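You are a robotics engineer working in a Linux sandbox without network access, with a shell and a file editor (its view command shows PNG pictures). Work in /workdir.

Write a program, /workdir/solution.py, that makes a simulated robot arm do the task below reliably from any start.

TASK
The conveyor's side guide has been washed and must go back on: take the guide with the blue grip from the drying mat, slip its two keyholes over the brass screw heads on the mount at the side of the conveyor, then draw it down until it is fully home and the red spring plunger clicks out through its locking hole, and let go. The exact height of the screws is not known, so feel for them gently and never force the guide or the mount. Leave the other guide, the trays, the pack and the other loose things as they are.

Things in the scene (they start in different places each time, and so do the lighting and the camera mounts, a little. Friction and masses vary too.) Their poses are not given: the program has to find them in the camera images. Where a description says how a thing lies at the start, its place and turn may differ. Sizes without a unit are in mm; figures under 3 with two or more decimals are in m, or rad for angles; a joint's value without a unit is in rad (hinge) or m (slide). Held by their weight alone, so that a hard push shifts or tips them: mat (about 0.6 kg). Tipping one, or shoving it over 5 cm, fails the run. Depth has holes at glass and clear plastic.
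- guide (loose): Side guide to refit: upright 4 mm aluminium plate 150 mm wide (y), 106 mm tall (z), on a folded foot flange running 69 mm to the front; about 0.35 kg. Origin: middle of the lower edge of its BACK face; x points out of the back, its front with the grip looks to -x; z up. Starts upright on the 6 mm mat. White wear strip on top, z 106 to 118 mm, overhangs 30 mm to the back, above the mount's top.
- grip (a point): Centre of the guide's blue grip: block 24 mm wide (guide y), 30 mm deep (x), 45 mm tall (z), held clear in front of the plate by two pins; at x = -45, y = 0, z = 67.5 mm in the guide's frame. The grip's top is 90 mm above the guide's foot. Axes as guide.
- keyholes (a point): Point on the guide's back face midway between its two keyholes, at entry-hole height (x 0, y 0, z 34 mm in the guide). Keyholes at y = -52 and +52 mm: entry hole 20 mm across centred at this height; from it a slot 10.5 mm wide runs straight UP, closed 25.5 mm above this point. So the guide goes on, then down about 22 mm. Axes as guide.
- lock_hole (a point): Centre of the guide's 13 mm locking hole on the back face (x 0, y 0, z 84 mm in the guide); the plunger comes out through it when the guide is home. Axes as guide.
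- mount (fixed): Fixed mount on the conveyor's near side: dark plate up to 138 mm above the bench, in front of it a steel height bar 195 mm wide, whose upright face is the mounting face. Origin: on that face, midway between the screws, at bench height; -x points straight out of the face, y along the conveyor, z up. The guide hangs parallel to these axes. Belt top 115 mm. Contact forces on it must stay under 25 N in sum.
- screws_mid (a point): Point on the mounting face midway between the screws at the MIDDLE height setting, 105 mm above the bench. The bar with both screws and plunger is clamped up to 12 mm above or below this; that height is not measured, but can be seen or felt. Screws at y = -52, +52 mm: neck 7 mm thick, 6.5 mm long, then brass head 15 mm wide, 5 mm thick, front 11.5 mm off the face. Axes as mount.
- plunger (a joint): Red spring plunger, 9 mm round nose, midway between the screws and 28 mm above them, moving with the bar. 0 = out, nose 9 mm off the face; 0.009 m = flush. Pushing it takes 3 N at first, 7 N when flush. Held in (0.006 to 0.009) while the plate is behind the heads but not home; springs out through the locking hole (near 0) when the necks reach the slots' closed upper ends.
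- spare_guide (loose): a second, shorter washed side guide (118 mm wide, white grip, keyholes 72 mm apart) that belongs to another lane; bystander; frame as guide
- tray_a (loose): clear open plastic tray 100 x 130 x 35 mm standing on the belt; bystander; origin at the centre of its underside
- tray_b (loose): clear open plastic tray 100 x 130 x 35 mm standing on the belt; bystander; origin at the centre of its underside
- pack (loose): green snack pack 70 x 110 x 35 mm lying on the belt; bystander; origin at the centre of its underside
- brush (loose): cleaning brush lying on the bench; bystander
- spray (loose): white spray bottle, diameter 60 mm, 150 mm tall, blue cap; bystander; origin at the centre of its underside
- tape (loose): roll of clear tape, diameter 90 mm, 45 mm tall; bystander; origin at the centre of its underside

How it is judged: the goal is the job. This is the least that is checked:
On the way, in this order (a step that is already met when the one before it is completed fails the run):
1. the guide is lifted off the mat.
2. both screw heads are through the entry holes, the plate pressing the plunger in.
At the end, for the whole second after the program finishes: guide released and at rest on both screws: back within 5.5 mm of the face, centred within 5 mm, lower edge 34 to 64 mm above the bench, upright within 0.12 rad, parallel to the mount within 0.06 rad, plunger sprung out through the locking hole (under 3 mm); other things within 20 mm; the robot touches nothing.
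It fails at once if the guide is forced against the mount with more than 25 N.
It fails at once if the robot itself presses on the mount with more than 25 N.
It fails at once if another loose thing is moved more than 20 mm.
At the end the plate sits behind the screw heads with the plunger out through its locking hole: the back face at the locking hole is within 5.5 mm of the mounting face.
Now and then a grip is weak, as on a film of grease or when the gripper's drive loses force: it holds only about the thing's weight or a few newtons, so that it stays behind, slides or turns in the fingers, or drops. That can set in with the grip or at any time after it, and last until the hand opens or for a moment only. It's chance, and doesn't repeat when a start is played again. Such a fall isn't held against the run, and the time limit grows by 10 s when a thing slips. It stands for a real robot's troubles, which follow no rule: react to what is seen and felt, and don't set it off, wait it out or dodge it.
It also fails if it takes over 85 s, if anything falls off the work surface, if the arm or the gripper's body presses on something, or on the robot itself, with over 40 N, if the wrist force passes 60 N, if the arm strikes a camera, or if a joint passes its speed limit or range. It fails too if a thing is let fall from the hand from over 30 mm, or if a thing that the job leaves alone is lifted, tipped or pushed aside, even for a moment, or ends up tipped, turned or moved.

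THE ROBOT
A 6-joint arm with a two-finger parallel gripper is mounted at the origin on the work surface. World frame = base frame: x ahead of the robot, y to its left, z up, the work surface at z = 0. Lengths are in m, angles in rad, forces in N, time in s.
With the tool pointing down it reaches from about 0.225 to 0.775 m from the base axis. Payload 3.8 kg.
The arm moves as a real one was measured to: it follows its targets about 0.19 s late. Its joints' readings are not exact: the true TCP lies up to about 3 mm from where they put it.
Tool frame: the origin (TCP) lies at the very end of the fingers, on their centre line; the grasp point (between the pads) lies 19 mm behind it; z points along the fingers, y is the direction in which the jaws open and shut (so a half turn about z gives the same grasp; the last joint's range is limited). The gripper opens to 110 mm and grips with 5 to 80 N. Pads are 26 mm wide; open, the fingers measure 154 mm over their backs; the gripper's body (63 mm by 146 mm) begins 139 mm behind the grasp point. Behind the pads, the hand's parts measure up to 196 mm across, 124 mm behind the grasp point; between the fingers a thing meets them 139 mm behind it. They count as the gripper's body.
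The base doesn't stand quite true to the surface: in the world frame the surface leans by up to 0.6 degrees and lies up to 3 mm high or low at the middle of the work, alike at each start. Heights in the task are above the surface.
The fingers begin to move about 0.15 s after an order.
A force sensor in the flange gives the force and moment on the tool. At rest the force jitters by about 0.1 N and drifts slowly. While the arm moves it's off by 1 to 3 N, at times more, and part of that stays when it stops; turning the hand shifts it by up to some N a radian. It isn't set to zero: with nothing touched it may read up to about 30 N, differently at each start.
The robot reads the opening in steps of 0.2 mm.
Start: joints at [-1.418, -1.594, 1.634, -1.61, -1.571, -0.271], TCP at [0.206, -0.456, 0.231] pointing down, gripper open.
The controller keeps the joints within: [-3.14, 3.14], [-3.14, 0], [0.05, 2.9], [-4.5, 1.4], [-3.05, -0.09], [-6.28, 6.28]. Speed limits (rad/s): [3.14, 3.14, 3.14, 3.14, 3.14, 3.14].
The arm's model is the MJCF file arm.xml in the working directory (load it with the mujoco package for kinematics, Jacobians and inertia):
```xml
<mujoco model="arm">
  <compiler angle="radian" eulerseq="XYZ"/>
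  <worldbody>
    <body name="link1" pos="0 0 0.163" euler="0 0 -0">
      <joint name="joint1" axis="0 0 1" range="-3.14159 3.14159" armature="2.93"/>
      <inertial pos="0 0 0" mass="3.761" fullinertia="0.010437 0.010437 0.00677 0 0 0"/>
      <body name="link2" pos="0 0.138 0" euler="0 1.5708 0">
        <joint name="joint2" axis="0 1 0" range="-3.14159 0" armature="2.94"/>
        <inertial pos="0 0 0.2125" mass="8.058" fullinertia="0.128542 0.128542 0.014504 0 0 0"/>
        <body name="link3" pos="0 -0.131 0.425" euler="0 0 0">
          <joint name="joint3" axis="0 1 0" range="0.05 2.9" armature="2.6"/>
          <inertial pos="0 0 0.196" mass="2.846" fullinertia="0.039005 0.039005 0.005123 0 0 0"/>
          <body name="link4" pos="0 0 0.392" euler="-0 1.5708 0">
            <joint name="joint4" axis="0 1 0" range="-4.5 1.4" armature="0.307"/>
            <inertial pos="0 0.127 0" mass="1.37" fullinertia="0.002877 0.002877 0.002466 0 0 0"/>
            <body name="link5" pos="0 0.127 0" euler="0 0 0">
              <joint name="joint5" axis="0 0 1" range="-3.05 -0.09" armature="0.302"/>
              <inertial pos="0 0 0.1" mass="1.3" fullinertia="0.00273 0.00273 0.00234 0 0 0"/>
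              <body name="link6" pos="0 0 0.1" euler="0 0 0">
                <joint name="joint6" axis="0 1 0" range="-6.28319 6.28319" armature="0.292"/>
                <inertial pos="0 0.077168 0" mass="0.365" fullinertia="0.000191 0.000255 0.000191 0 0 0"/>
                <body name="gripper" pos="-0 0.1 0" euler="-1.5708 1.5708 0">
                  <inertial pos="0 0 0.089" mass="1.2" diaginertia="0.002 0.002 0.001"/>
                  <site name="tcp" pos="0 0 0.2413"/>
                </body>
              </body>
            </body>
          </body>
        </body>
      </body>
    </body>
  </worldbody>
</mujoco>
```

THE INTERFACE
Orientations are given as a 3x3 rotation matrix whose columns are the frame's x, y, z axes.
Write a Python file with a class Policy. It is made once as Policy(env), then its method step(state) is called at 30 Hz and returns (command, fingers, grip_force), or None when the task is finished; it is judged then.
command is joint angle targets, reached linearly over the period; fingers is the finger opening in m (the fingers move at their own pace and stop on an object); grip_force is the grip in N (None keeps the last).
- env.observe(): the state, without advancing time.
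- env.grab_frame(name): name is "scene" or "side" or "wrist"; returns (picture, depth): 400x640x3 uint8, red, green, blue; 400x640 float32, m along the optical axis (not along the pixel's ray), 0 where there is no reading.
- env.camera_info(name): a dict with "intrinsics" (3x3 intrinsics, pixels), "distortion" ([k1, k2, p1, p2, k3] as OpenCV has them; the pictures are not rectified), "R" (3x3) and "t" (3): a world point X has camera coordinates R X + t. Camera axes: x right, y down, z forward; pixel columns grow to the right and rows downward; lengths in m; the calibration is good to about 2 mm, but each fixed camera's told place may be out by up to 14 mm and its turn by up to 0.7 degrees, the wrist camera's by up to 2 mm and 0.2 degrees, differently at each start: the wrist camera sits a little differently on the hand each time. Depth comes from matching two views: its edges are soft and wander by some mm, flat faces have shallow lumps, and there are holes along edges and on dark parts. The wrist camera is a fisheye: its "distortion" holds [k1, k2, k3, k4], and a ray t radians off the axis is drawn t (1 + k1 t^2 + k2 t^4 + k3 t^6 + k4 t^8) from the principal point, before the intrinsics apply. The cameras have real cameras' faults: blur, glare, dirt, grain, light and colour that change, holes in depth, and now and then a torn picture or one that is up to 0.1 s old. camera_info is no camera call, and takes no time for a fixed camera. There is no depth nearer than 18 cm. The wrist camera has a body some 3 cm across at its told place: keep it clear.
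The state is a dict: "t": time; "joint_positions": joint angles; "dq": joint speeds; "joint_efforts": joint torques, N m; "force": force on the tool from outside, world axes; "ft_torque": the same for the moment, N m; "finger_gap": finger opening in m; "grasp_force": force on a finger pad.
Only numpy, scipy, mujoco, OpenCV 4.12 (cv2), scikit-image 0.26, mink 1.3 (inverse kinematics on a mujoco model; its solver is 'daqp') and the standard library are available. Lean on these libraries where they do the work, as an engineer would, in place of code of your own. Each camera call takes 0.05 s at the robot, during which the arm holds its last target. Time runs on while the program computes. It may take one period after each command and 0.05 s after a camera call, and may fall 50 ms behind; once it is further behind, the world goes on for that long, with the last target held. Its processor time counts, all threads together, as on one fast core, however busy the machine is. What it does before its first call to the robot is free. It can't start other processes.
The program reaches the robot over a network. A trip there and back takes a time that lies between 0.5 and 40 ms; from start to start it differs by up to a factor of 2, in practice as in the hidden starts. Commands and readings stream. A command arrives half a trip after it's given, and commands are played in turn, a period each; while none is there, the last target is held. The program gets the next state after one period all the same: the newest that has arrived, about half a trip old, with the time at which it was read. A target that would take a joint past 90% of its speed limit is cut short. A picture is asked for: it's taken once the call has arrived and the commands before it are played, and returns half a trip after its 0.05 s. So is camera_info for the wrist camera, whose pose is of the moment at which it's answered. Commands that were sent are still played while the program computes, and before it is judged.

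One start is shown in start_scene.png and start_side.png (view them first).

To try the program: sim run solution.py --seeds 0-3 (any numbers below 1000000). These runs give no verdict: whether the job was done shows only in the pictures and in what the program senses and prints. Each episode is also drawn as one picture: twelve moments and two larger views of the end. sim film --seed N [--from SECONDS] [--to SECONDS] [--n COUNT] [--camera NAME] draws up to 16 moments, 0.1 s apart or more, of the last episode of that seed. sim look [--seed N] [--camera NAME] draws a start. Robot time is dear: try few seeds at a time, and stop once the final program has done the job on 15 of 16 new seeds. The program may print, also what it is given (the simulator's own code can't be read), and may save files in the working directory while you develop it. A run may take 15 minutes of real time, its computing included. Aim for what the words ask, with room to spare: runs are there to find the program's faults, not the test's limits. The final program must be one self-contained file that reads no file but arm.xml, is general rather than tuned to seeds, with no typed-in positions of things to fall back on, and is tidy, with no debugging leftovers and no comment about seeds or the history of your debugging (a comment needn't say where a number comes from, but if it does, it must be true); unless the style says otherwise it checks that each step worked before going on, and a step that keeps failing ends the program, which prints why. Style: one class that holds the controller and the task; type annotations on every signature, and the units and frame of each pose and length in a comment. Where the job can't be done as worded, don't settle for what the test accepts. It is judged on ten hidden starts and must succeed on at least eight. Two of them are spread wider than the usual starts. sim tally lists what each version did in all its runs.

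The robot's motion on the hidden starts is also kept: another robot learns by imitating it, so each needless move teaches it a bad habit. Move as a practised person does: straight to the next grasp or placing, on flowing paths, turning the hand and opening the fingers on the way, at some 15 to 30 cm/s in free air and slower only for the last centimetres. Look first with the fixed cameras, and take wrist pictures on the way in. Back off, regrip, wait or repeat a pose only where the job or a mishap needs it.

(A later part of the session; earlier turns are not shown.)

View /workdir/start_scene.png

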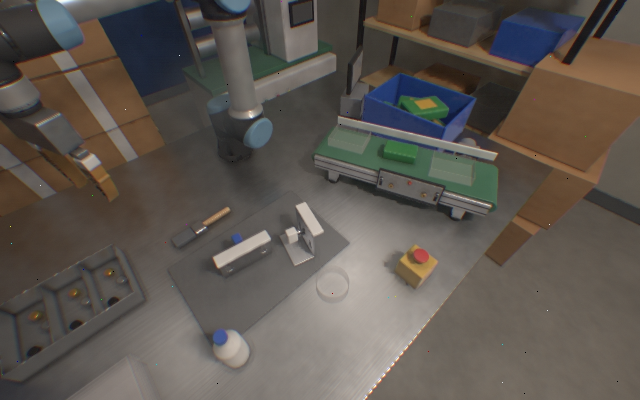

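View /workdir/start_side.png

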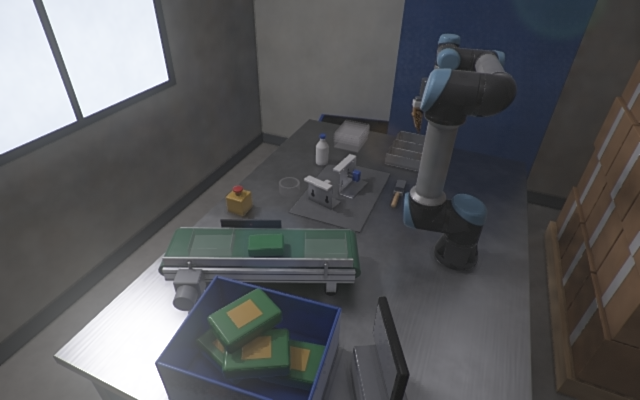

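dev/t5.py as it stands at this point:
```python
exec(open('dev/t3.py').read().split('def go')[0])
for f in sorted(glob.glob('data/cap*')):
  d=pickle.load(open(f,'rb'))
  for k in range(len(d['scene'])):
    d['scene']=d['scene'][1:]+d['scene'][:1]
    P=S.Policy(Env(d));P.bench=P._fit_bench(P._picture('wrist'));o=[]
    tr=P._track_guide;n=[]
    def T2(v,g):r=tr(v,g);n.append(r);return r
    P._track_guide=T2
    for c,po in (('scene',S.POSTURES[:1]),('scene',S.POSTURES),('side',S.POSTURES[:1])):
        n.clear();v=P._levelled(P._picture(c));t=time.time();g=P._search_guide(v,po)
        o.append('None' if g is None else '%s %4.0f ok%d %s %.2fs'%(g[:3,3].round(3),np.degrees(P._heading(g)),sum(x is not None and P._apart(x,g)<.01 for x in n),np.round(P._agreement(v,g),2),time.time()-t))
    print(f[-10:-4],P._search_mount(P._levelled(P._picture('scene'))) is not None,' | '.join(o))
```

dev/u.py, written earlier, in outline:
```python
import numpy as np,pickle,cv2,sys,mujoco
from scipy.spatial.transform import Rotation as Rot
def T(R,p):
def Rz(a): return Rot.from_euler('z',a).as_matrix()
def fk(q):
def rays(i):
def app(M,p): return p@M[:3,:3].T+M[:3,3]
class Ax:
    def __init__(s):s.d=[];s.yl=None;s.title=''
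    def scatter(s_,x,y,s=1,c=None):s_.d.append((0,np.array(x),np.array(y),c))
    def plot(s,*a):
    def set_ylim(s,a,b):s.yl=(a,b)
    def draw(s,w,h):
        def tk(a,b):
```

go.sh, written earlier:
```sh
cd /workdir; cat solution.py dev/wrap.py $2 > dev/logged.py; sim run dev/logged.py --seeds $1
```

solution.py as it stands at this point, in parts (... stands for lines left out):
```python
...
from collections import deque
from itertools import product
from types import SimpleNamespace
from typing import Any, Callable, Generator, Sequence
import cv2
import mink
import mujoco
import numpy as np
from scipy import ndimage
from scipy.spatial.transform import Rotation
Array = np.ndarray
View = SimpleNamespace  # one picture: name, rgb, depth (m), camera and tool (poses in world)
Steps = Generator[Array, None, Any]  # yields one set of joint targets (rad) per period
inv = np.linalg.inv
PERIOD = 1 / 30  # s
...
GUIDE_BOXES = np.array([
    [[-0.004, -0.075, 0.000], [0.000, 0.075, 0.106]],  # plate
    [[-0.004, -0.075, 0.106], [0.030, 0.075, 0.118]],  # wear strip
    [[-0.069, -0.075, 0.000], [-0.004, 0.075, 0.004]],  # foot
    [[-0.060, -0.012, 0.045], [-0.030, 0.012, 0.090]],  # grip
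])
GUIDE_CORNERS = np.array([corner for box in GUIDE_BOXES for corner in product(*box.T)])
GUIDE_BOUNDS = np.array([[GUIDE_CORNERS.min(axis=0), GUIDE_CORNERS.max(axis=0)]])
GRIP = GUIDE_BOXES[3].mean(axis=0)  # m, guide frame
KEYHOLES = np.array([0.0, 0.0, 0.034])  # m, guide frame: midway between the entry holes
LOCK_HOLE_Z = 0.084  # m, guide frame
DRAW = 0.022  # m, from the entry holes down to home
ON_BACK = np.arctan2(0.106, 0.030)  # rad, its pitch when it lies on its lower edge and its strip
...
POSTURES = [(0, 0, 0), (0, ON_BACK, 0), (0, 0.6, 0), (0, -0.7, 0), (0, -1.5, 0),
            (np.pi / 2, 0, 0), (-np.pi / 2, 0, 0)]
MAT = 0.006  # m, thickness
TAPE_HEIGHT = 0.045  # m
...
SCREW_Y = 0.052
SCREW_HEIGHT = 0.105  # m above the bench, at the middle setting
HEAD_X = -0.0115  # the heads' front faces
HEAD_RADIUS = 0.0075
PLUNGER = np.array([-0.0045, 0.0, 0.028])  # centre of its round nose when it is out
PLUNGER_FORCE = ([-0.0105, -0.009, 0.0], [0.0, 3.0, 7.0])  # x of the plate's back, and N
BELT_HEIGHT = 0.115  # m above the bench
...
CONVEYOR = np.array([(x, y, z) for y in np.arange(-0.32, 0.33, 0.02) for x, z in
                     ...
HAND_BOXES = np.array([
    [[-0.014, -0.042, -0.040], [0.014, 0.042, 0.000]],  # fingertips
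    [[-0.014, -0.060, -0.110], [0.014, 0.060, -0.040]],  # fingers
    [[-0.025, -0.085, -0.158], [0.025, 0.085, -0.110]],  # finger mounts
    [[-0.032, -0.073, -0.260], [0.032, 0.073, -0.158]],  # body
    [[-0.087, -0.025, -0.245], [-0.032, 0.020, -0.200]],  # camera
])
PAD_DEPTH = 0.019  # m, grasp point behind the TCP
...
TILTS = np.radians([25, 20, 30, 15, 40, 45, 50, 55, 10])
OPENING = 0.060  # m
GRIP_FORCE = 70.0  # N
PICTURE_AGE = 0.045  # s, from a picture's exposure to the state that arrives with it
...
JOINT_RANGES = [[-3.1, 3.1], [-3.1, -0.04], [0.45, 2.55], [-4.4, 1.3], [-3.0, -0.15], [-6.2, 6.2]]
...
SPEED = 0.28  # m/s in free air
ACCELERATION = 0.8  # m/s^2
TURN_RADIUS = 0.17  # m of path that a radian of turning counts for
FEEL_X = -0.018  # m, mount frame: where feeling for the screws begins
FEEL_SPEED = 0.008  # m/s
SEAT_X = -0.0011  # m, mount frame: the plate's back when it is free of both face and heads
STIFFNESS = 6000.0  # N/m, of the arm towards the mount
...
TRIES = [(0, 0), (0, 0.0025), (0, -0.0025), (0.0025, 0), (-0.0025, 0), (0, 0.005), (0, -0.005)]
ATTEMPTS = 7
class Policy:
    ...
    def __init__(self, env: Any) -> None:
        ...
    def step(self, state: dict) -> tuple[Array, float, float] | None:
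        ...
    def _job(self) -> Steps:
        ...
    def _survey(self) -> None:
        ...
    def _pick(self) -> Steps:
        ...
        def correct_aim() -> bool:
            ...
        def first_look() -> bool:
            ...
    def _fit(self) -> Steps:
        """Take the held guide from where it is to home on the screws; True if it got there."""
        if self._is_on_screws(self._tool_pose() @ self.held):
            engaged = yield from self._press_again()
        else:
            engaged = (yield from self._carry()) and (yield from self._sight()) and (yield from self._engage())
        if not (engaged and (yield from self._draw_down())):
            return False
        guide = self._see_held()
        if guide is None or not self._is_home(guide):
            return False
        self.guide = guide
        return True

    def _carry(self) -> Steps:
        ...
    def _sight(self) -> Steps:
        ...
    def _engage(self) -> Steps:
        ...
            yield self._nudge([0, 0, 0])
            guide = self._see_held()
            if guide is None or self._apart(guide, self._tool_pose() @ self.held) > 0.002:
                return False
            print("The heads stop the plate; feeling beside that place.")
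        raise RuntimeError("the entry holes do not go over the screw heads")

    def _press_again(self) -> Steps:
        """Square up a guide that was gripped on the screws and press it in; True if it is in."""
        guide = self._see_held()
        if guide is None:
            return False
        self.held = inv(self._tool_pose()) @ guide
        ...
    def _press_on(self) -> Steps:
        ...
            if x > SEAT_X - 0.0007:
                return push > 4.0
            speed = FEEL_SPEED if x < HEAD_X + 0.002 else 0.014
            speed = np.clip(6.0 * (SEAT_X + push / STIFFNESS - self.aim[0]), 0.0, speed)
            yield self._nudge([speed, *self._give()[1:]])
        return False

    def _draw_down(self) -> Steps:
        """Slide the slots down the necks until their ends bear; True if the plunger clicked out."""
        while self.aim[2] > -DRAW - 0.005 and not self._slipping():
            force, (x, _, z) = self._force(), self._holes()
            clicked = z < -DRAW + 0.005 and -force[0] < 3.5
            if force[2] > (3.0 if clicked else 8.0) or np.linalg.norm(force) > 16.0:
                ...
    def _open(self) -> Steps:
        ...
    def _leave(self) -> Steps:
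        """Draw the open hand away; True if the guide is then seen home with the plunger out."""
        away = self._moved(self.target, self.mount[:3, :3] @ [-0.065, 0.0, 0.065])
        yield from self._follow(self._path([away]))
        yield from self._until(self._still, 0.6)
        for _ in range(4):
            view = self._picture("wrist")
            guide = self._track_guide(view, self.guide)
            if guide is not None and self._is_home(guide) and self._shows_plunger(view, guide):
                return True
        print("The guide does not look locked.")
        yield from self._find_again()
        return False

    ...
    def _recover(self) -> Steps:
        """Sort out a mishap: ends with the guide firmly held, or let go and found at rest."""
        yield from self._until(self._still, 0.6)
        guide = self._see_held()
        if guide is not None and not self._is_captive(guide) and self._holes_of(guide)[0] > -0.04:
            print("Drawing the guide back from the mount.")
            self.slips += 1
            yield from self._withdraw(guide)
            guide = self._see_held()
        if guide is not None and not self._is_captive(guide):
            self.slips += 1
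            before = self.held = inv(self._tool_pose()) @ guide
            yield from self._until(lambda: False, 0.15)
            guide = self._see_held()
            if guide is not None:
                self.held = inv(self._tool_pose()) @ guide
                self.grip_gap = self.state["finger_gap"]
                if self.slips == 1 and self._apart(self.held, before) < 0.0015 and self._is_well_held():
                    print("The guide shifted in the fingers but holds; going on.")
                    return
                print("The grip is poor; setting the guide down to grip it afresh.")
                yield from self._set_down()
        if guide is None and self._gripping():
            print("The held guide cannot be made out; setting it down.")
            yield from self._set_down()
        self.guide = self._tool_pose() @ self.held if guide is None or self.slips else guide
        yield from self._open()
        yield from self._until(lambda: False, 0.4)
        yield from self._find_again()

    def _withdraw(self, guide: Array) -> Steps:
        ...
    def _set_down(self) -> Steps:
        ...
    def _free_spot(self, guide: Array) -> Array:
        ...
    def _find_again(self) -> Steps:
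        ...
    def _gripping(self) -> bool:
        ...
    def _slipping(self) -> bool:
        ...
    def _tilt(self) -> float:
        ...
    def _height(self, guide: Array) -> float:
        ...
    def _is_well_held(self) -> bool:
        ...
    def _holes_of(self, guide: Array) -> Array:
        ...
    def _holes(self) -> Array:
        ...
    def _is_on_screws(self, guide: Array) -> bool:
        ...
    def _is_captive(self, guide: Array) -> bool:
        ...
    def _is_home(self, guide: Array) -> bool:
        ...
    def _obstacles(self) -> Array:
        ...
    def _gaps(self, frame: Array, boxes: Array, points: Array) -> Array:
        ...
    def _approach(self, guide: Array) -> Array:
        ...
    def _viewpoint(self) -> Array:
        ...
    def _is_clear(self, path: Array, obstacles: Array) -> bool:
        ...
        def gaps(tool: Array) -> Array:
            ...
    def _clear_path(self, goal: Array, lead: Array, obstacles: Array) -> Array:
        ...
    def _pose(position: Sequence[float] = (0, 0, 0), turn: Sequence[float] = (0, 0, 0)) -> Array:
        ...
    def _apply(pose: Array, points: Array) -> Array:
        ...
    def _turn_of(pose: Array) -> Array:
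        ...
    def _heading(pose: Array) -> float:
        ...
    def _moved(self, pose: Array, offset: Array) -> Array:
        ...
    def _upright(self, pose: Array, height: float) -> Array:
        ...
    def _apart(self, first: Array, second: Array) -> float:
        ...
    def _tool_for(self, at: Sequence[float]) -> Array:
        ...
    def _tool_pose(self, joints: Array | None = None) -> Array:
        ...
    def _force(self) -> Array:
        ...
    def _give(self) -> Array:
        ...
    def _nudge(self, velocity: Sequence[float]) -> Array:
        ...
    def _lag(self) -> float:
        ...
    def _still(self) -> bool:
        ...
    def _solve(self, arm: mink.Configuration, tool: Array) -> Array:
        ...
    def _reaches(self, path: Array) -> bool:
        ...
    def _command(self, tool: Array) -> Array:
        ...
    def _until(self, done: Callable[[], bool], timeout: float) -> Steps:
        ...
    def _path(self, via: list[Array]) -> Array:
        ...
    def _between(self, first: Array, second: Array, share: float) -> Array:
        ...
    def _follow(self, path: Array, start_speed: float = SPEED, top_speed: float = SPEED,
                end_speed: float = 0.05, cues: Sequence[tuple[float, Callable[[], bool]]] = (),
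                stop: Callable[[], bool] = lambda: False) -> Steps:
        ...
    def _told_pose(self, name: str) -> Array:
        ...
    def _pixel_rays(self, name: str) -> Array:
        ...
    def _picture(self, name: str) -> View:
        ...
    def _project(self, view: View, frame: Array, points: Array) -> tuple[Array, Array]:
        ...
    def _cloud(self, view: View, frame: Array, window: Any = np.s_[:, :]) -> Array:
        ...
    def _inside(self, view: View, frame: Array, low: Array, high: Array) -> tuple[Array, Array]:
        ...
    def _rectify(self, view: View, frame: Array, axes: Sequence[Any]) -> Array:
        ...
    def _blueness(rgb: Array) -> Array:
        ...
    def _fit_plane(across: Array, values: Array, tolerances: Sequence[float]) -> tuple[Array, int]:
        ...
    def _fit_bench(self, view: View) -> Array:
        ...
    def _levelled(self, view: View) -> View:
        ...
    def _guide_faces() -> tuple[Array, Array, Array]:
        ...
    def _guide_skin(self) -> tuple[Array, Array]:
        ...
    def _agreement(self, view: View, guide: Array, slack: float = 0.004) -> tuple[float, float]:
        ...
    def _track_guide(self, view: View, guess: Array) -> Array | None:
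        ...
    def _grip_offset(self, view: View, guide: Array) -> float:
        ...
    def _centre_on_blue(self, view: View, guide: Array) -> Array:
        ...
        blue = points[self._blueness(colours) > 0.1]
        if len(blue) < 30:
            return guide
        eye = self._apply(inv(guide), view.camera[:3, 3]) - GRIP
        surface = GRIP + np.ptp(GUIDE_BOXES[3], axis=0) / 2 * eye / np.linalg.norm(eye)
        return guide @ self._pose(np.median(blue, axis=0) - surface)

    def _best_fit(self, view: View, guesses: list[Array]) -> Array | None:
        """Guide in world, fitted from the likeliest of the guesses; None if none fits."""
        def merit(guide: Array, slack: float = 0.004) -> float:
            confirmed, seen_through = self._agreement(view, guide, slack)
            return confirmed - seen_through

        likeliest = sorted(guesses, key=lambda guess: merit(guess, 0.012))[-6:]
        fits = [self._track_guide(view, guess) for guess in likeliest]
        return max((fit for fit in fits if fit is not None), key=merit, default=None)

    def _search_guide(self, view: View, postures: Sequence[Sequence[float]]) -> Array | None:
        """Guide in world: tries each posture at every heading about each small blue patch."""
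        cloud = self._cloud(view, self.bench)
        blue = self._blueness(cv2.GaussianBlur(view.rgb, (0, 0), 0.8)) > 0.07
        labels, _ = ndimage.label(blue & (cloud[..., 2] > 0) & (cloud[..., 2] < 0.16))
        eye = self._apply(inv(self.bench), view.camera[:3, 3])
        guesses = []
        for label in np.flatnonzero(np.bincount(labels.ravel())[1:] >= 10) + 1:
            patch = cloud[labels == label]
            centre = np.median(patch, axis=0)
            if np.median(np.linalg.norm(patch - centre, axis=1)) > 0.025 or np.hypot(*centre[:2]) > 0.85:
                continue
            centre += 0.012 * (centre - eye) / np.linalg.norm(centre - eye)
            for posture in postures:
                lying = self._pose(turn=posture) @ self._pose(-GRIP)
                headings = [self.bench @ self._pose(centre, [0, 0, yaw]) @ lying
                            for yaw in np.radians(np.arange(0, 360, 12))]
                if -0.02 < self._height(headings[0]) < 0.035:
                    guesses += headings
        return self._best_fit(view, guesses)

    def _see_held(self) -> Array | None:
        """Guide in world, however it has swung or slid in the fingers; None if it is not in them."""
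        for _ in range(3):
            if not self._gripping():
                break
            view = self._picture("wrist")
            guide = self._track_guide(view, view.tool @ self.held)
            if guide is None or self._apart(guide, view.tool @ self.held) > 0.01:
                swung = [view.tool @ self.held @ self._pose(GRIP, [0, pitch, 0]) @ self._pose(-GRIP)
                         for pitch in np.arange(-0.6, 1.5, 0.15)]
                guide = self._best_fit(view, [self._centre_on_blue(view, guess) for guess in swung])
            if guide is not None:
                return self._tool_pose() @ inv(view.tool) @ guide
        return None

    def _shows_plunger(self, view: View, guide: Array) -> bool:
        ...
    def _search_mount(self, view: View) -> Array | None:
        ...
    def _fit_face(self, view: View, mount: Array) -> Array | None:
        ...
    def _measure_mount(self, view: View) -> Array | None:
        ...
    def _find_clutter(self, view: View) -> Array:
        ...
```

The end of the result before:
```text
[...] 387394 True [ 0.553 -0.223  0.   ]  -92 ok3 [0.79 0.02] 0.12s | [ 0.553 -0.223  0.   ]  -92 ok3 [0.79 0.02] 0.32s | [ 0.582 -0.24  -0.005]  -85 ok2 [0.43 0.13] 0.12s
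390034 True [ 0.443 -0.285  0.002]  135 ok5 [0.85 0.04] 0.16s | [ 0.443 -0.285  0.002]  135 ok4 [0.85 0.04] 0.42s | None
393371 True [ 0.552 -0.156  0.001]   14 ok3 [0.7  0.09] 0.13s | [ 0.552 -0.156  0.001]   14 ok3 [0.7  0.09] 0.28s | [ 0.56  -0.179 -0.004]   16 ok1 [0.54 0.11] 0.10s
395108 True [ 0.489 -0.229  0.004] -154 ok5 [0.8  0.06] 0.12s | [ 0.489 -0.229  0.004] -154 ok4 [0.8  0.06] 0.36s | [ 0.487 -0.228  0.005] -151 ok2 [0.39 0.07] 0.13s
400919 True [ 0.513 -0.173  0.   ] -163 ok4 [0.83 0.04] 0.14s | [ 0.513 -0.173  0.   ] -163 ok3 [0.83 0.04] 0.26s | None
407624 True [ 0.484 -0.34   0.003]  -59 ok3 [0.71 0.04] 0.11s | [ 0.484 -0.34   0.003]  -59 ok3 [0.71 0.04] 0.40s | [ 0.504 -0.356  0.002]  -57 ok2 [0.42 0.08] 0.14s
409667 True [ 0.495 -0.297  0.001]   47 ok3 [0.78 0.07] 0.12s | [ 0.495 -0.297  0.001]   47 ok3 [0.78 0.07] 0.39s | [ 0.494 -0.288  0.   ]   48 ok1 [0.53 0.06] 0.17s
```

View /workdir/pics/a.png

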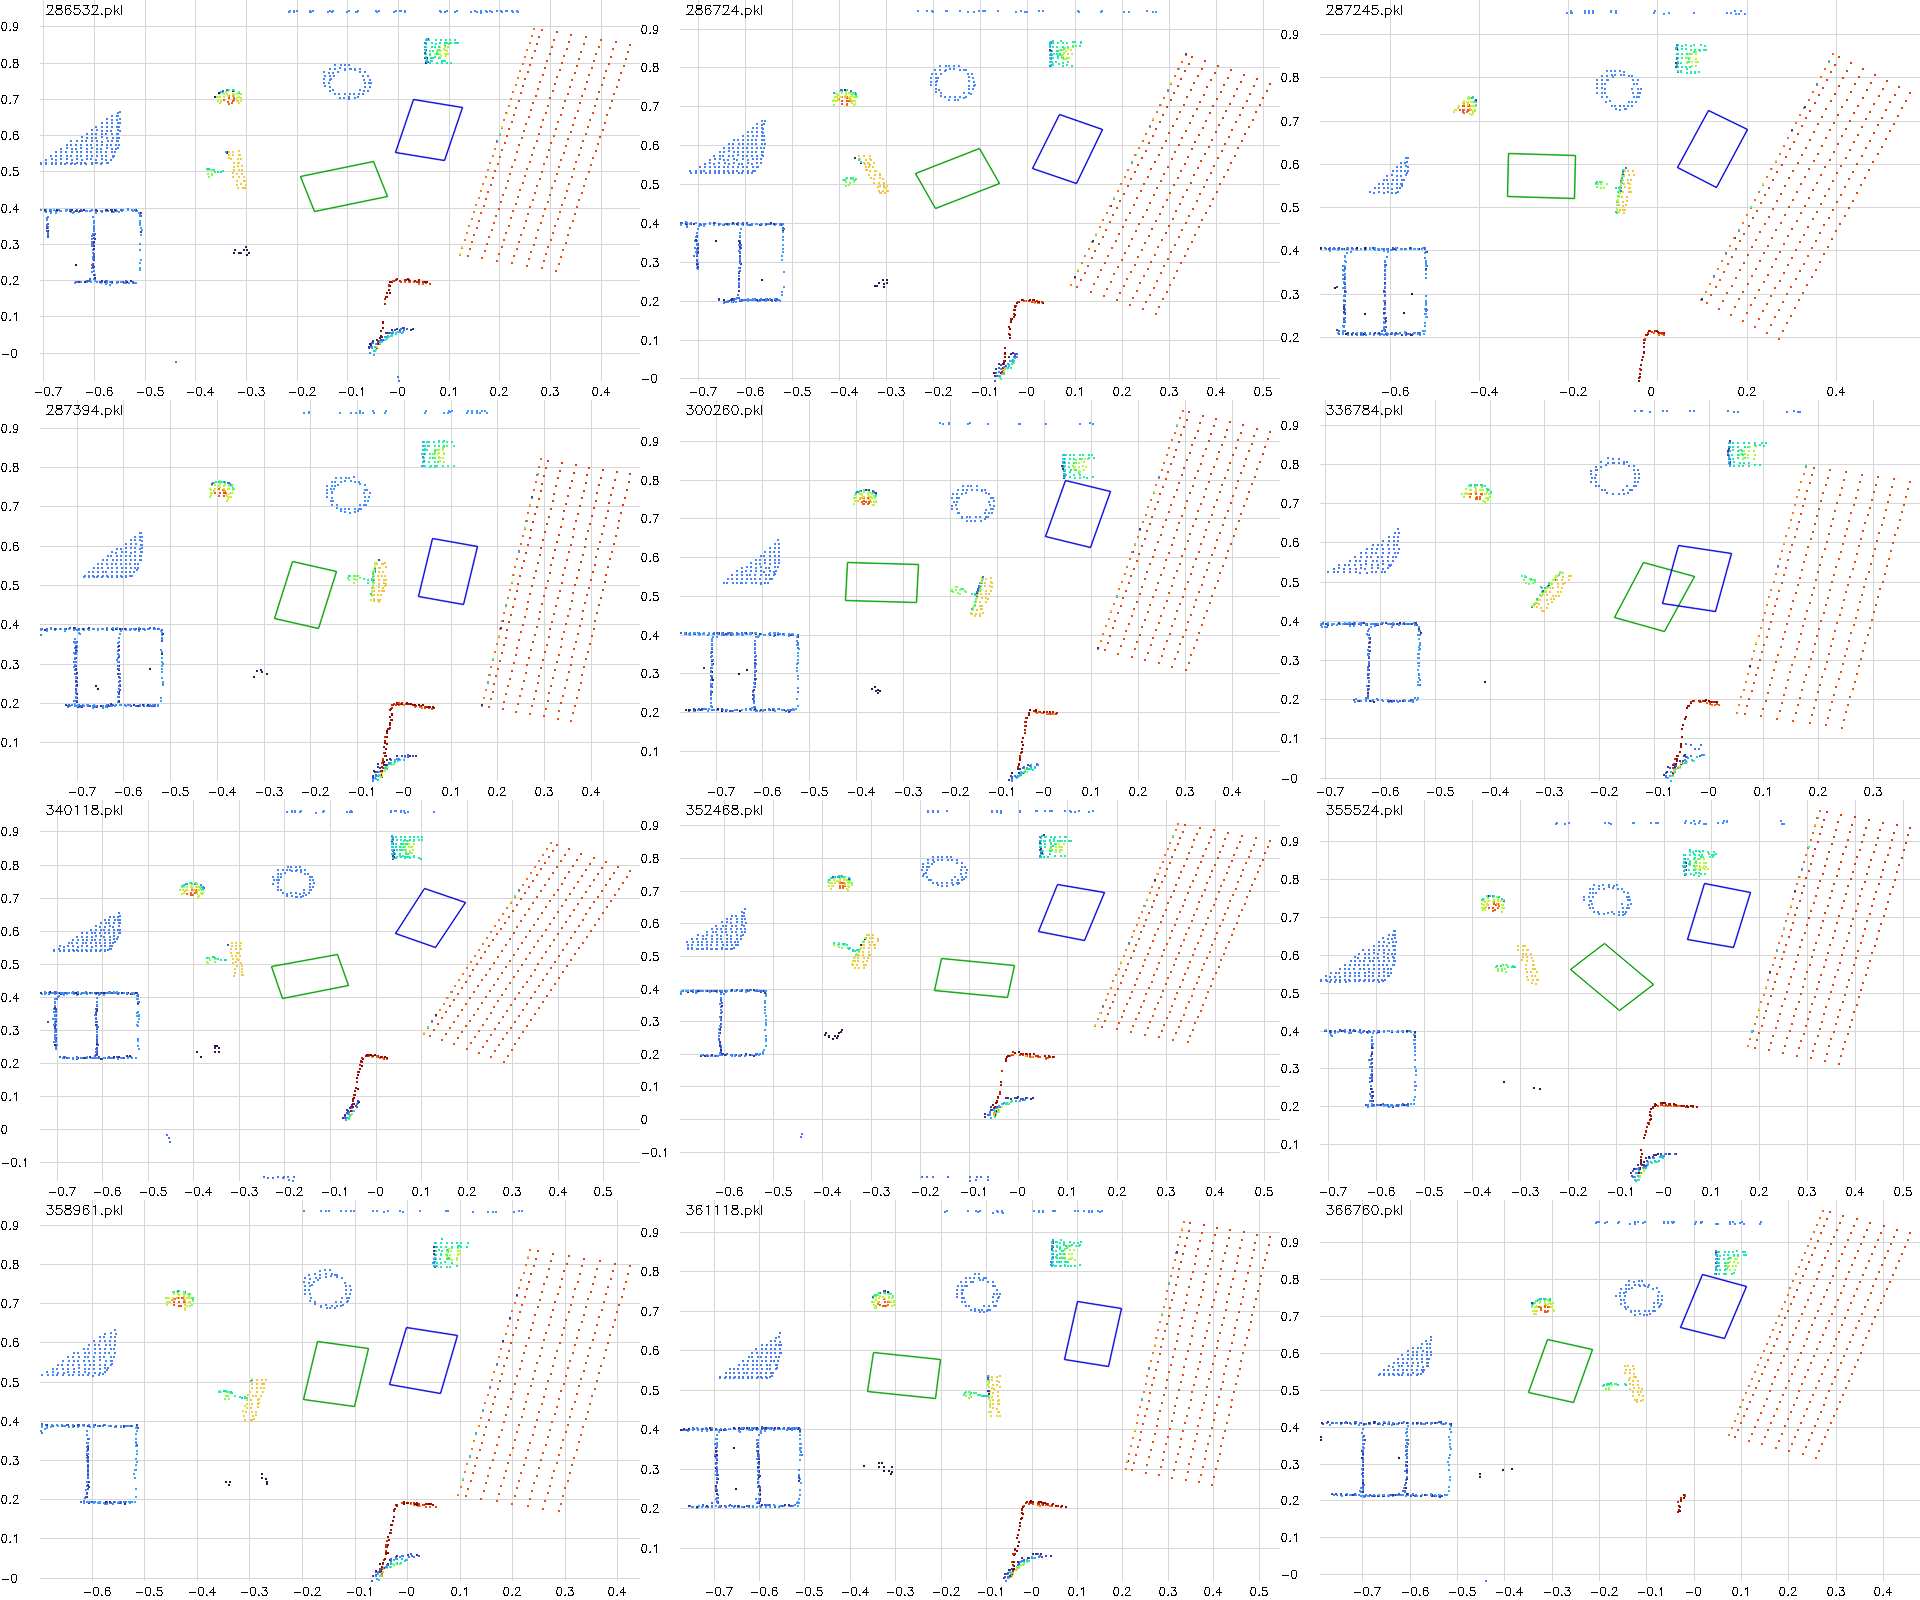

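```bash
cd /workdir; python - <<'E'
s=open('solution.py').read()
def rep(a,b):
    global s
    assert s.count(a)==1,a; s=s.replace(a,b)
def between(a,b,new):
    global s
    i=s.index(a);j=s.index(b,i);s=s[:i]+new+s[j:]
between("    def _best_fit","    def _search_guide",'''    def _best_fit(self, view: View, families: list[list[Array]]) -> Array | None:
        """Guide in world, fitted from the likeliest guesses of each family; None if none fits."""
        def merit(guide: Array, slack: float = 0.004) -> float:
            confirmed, seen_through = self._agreement(view, guide, slack)
            return confirmed - seen_through

        fits = []
        for guesses in families:
            merits = np.array([merit(guess, 0.012) for guess in guesses])
            fits += [self._track_guide(view, guesses[k]) for k in merits.argsort()[-4:] if merits[k] > 0.2]
        return max((fit for fit in fits if fit is not None), key=merit, default=None)

''')
rep("        blue = self._blueness(cv2.GaussianBlur(view.rgb, (0, 0), 0.8)) > 0.07\n","""        blueness = self._blueness(cv2.GaussianBlur(view.rgb, (0, 0), 0.8))
        blue = blueness > 0.09 + np.median(blueness[np.abs(cloud[..., 2]) < 0.02])
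""")
rep("        guesses = []\n        for label","        families = []\n        for label")
rep("centre += 0.012 *","centre += 0.016 *")
rep("                    guesses += headings\n        return self._best_fit(view, guesses)","                    families.append(headings)\n        return self._best_fit(view, families)")
rep("[self._centre_on_blue(view, guess) for guess in swung])","[[self._centre_on_blue(view, guess) for guess in swung]])")
open('solution.py','w').write(s)
E
OMP_NUM_THREADS=1 python dev/t5.py | cut -c1-130
cat > dev/inj.py <<'E'

_Log=Policy
# tag -> (phase, delay, kind)
PLAN={365511:('_carry',0.0,'weak'),385713:('_carry',1.2,'weak'),360547:('_press_on',0.2,'weak'),361330:('_draw_down',0.7,'weak'),
      358666:('_carry',1.4,'drop'),376509:('_sight',0.3,'weak'),381568:('none',0,'bias'),379168:('_draw_down',0.0,'weak')}
class Policy(_Log):
    def __init__(s,env):
        super().__init__(env);s.plan=PLAN.get(s.tag,('none',0,''));s.t0=None;s.over=False;print('inject',s.plan)
        for n in ('_pick','_carry','_sight','_engage','_press_again','_press_on','_draw_down','_recover','_withdraw','_set_down','_find_again','_leave'):
            def mk(n,f):
                def g(*a):
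                    if n==s.plan[0] and s.t0 is None:s.t0=s.state['t']+s.plan[1]
                    t=s.state['t'];r=yield from f(*a);print('%.2f-%.2f'%(t,s.state['t']),n,r,'gap %.1f tilt %.0f'%(s.state['finger_gap']*1e3,np.degrees(s._tilt())),(s._holes()*1e3).round(1) if n!='_find_again' else (s.guide[:3,3].round(3),np.degrees(np.arccos(s.guide[2,2])).round()));return r
                return g
            setattr(s,n,mk(n,getattr(s,n)))
    def _measure_mount(s,v):
        r=super()._measure_mount(v)
        return r@s._pose([0,0,.004]) if s.plan[2]=='bias' and r is not None else r
    def step(s,st):
        r=super().step(st)
        if r is None or s.t0 is None or s.over or st['t']<s.t0:return r
        if r[1]>0:s.over=True;return r
        if s.plan[2]=='weak':return r[0],0.0239,5.
        if st['t']>s.t0+.4:s.over=True
        return r[0],.028,70.
E
bash dev/go.sh 0-3 dev/inj.py | grep -v ' track d'
```

```text
286532 True None | None | [ 0.505 -0.105  0.004]  -13 ok4 [0.59 0.09] 0.13s
286532 True None | None | [ 0.505 -0.105  0.004]  -13 ok4 [0.59 0.09] 0.21s
286532 True None | None | [ 0.505 -0.105  0.004]  -13 ok4 [0.59 0.09] 0.10s
286724 True [ 0.534 -0.16   0.005]  -26 ok2 [0.75 0.09] 0.09s | [ 0.534 -0.16   0.005]  -26 ok2 [0.75 0.09] 0.29s | [ 0.531 -0.154
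286724 True [ 0.534 -0.16   0.005]  -25 ok1 [0.75 0.11] 0.13s | [ 0.534 -0.16   0.005]  -25 ok1 [0.75 0.11] 0.23s | [ 0.531 -0.154
286724 True [ 0.534 -0.16   0.005]  -25 ok1 [0.74 0.1 ] 0.20s | [ 0.534 -0.16   0.005]  -25 ok1 [0.74 0.1 ] 0.30s | [ 0.531 -0.154
287245 True [ 0.594 -0.262  0.   ]    1 ok3 [0.73 0.1 ] 0.25s | [ 0.594 -0.262  0.   ]    1 ok3 [0.73 0.1 ] 1.04s | [ 0.586 -0.272
287245 True [ 0.594 -0.261  0.   ]    2 ok3 [0.74 0.09] 0.25s | [ 0.594 -0.261  0.   ]    2 ok3 [0.74 0.09] 0.93s | [ 0.586 -0.272
287245 True [ 0.594 -0.263  0.   ]    1 ok3 [0.75 0.09] 0.24s | [ 0.594 -0.263  0.   ]    1 ok3 [0.75 0.09] 1.00s | [ 0.586 -0.272
287394 True [ 0.475 -0.192  0.004]  105 ok4 [0.82 0.05] 0.22s | [ 0.475 -0.192  0.004]  105 ok4 [0.82 0.05] 0.81s | None
287394 True [ 0.474 -0.192  0.004]  104 ok4 [0.82 0.05] 0.20s | [ 0.474 -0.192  0.004]  104 ok4 [0.82 0.05] 0.42s | None
287394 True [ 0.472 -0.193  0.004]  105 ok4 [0.81 0.07] 0.23s | [ 0.472 -0.193  0.004]  105 ok4 [0.81 0.07] 0.82s | None
300260 True [ 0.557 -0.345 -0.   ]    2 ok4 [0.84 0.08] 0.27s | [ 0.557 -0.345 -0.   ]    2 ok4 [0.84 0.08] 0.92s | [ 0.559 -0.352
300260 True [ 0.557 -0.346  0.   ]    2 ok4 [0.79 0.1 ] 0.15s | [ 0.557 -0.346  0.   ]    2 ok4 [0.79 0.1 ] 0.41s | [ 0.559 -0.352
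300260 True [ 0.557 -0.345  0.   ]    2 ok4 [0.8  0.06] 0.15s | [ 0.557 -0.345  0.   ]    2 ok4 [0.8  0.06] 0.40s | [ 0.559 -0.352
336784 True [ 0.469 -0.12   0.   ]  -69 ok3 [0.7  0.05] 0.22s | [ 0.469 -0.12   0.   ]  -69 ok3 [0.7  0.05] 0.62s | [ 0.502 -0.107
340118 True [ 0.444 -0.147  0.003]  165 ok3 [0.79 0.09] 0.19s | [ 0.444 -0.147  0.003]  165 ok5 [0.79 0.09] 0.55s | [ 0.415 -0.177
352468 True [ 0.414 -0.093  0.001] -173 ok3 [0.78 0.1 ] 0.16s | [ 0.414 -0.092  0.001] -173 ok5 [0.78 0.1 ] 0.47s | [ 0.407 -0.088
355524 True [ 0.53  -0.121  0.004] -133 ok4 [0.85 0.03] 0.20s | [ 0.53  -0.121  0.004] -133 ok4 [0.85 0.03] 0.43s | [ 0.54  -0.117
358961 True [ 0.515 -0.119  0.003]  101 ok4 [0.8  0.03] 0.19s | [ 0.515 -0.119  0.003]  101 ok5 [0.8  0.03] 0.45s | None
361118 True [ 0.558 -0.279  0.002]    6 ok4 [0.79 0.08] 0.21s | [ 0.558 -0.279  0.002]    6 ok4 [0.79 0.08] 0.60s | [ 0.553 -0.277
366760 True [ 0.547 -0.264  0.003]  106 ok4 [0.85 0.03] 0.20s | [ 0.547 -0.264  0.003]  106 ok4 [0.85 0.03] 0.44s | None
379168 True [ 0.542 -0.301  0.002]  -43 ok3 [0.75 0.08] 0.34s | [ 0.542 -0.301  0.002]  -43 ok3 [0.75 0.08] 0.76s | None
381568 True [ 0.62  -0.229  0.005]    7 ok4 [0.74 0.06] 0.23s | [ 0.62  -0.229  0.005]    7 ok4 [0.74 0.06] 1.06s | [ 0.612 -0.224
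387394 True [ 0.553 -0.223  0.   ]  -92 ok4 [0.78 0.02] 0.25s | [ 0.553 -0.223  0.   ]  -92 ok4 [0.78 0.02] 0.81s | [ 0.582 -0.24 
390034 True [ 0.443 -0.286  0.002]  135 ok4 [0.85 0.05] 0.15s | [ 0.443 -0.286  0.002]  135 ok6 [0.85 0.05] 0.54s | None
393371 True [ 0.552 -0.156  0.001]   14 ok4 [0.7  0.09] 0.15s | [ 0.552 -0.156  0.001]   14 ok4 [0.7  0.09] 0.29s | [ 0.56  -0.179
395108 True [ 0.489 -0.229  0.004] -154 ok4 [0.8  0.06] 0.16s | [ 0.489 -0.229  0.004] -154 ok6 [0.8  0.06] 0.54s | [ 0.484 -0.228
400919 True [ 0.513 -0.172  0.   ] -163 ok4 [0.83 0.05] 0.09s | [ 0.513 -0.172  0.   ] -163 ok4 [0.83 0.05] 0.39s | [ 0.506 -0.167
407624 True [ 0.484 -0.34   0.003]  -59 ok3 [0.72 0.05] 0.13s | [ 0.484 -0.34   0.003]  -59 ok3 [0.72 0.05] 0.32s | [ 0.504 -0.354
409667 True [ 0.496 -0.297  0.001]   47 ok3 [0.78 0.06] 0.11s | [ 0.496 -0.297  0.001]   47 ok3 [0.78 0.06] 0.35s | [ 0.499 -0.294
seed 0: ran (10.57 s, 0.37 s of it while the program computed)
  peaks (forces smoothed over 0.04 s; joint_speed as a share of its limit): {'wrist_N': 4.64, 'joint_speed': 0.46}
  printed:
    inject ('_carry', 0.0, 'weak')
    0.17-4.13 _pick True gap 21.7 tilt 25 [-410.2  118.6  -65. ]
    4.13-4.20 _carry False gap 23.7 tilt 25 [-410.2  118.6  -65.1]
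    The grip is poor; setting the guide down to grip it afresh.
    4.53-5.50 _set_down None gap 24.0 tilt 26 [-410.9  117.3  -57.6]
    6.28 track None
    6.28 track None
    6.28 track None
    6.28 track None
    6.28 track None
    6.28 track None
    6.28 track None
    6.28 track None
    6.28 track None
    6.28 track None
    6.28 track None
    6.28 track None
    6.20-6.28 _find_again None gap 60.0 tilt 26 (array([ 0.481, -0.238,  0.002]), np.float64(72.0))
    4.20-6.28 _recover None gap 60.0 tilt 26 [-410.8  117.3  -57.5]
    6.28-9.17 _pick True gap 21.7 tilt 40 [-423.6  118.8  -90.9]
    Stopped: there is no clear way for the guide.
    tag 365511
seed 1: ran (10.73 s, 0.54 s of it while the program computed)
  peaks (forces smoothed over 0.04 s; joint_speed as a share of its limit): {'wrist_N': 13.71, 'joint_speed': 0.27}
  printed:
    inject ('_carry', 1.2, 'weak')
    0.25-3.63 _pick True gap 21.7 tilt 25 [-459.8  220.5  -65. ]
    3.63-4.90 _carry False gap 23.7 tilt 25 [-435.4  199.9   86.5]
    5.47 track None
    5.56 track None
    5.64 track None
    The held guide cannot be made out; setting it down.
    5.64-8.18 _set_down None gap 23.9 tilt 25 [-449.2  198.7  -61.5]
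    8.97 track None
    8.88-9.06 _find_again None gap 60.0 tilt 25 (array([ 0.486, -0.209,  0.001]), np.float64(75.0))
    4.90-9.06 _recover None gap 60.0 tilt 25 [-449.3  198.8  -61.2]
    Stopped: the guide lies so that the fingers cannot get to its grip.
    tag 385713
seed 2: ran (30.07 s, 0.79 s of it while the program computed)
  peaks (forces smoothed over 0.04 s; joint_speed as a share of its limit): {'wrist_N': 10.75, 'joint_speed': 0.43}
  printed:
    inject ('_press_on', 0.2, 'weak')
    1.04-4.35 _pick True gap 21.7 tilt 25 [-280.7  173.3  -65. ]
    4.35-6.65 _carry True gap 21.7 tilt 25 [-138.5    3.3   -0.6]
    7.07 mount d [-2.   3.1 -4.4] [-10.  -3.  12.] h 0.1003
    6.65-7.07 _sight True gap 21.7 tilt 25 [-122.7   -3.     3.4]
    8.70-8.93 _press_on False gap 23.7 tilt 25 [-13.6   0.3  -0.4]
    7.07-9.04 _engage False gap 23.7 tilt 25 [-12.7   0.2  -0.3]
    Drawing the guide back from the mount.
    9.18-11.62 _withdraw None gap 23.9 tilt 25 [-125.   -0.    3.]
    11.71 track None
    11.78 track None
    11.87 track None
    The held guide cannot be made out; setting it down.
    11.87-15.27 _set_down None gap 23.9 tilt 25 [-164.6    9.7  -68. ]
    16.05 track None
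    16.05 track None
    16.05 track None
    16.05 track None
    16.05 track None
    16.05 track None
    16.05 track None
    16.05 track None
    16.05 track None
    16.05 track None
    16.05 track None
    16.05 track None
    16.05 track None
    15.97-16.05 _find_again None gap 60.0 tilt 25 (array([ 0.623,  0.051, -0.003]), np.float64(74.0))
    9.04-16.05 _recover None gap 60.0 tilt 25 [-164.7    9.7  -67.6]
    16.05-19.15 _pick True gap 21.7 tilt 55 [-107.7    3.6  -91.2]
    19.15-20.88 _carry True gap 21.7 tilt 55 [-178.3    1.7  -36.2]
    21.26 mount d [-0.3 -0.5 -1.5] [-5.  0. -6.] h 0.0996
    20.88-21.26 _sight True gap 21.7 tilt 55 [-181.6   -1.8  -34.6]
    23.12-24.66 _press_on True gap 21.7 tilt 55 [-1.7  0.1 -0.4]
    21.26-24.66 _engage True gap 21.7 tilt 55 [-1.7  0.1 -0.4]
    24.66-27.26 _draw_down True gap 21.7 tilt 55 [ -0.8   0.1 -22.8]
    red 0.46324086
    27.61-28.76 _leave True gap 60.0 tilt 55 [-65.6  -0.   41.9]
    Done: the guide hangs on both screws and the plunger is out.
    tag 360547
seed 3: ran (18.4 s, 0.12 s of it while the program computed)
  peaks (forces smoothed over 0.04 s; joint_speed as a share of its limit): {'wrist_N': 10.69, 'joint_speed': 0.47}
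  printed:
    inject ('_draw_down', 0.7, 'weak')
    0.25-3.61 _pick True gap 21.7 tilt 25 [-345.8  147.5  -65. ]
    3.61-6.08 _carry True gap 21.7 tilt 25 [-140.7    2.1   -0.6]
    6.54 mount d [-1.4  3.2  4.2] [-5. -1.  6.] h 0.1108
    6.08-6.54 _sight True gap 21.7 tilt 25 [-122.6   -3.5   -6.3]
    8.18-9.78 _press_on True gap 21.7 tilt 25 [-1.8  0.1 -0.4]
    6.54-9.78 _engage True gap 21.7 tilt 25 [-1.8  0.1 -0.4]
    9.78-10.54 _draw_down False gap 23.7 tilt 25 [-1.   0.1 -4.2]
    11.47-11.57 _find_again None gap 60.0 tilt 25 (array([0.541, 0.216, 0.066]), np.float64(4.0))
    10.54-11.57 _recover None gap 60.0 tilt 25 [-0.2  0.  -6.2]
    11.57-12.33 _pick True gap 21.7 tilt 25 [-1.2 -0.6 -9.9]
    12.33-13.96 _press_again True gap 21.7 tilt 25 [ -1.6  -0.4 -10.5]
    13.96-15.53 _draw_down True gap 21.7 tilt 25 [ -0.9  -0.3 -22.8]
    red 0.15482563
    15.92-17.08 _leave True gap 60.0 tilt 25 [-65.7  -0.4  41.9]
    Done: the guide hangs on both screws and the plunger is out.
    tag 361330
seed 0 drawn, picture: /workdir/pics/film_41_0.png
seed 1 drawn, picture: /workdir/pics/film_41_1.png
seed 2 drawn, picture: /workdir/pics/film_41_2.png
seed 3 drawn, picture: /workdir/pics/film_41_3.png
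4 run
```

```bash
cd /workdir; cat > dev/sh2.py <<'E'
from u import *
r=[]
for a in sys.argv[1:]:
    tag,t=a.split(':');d=pickle.load(open('data/run_%s.pkl'%tag,'rb'));v=min([v for v in d['V'] if v.name=='wrist'],key=lambda v:abs(v.t-float(t)))
    r.append(np.vstack([cv2.resize(v.rgb[40:300,180:480,::-1],None,fx=1.6,fy=1.6),cv2.resize(cv2.applyColorMap(np.clip((v.depth[40:300,180:480]-.15)*1000,0,255).astype('u1'),cv2.COLORMAP_TURBO),None,fx=1.6,fy=1.6,interpolation=0)]))
cv2.imwrite('pics/b.png',np.hstack(r))
E
python dev/sh2.py 365511:4.5 385713:5.5 360547:11.7 385713:9; sim film --seed 0 --from 4 --to 10 --n 12 --camera side;  sim film --seed 1 --from 4.6 --to 9.2 --n 12 --camera side
```

View /workdir/pics/b.png

View /workdir/pics/film_41_0.png

```text
picture: /workdir/pics/part_0_0.png
picture: /workdir/pics/part_1_1.png
```

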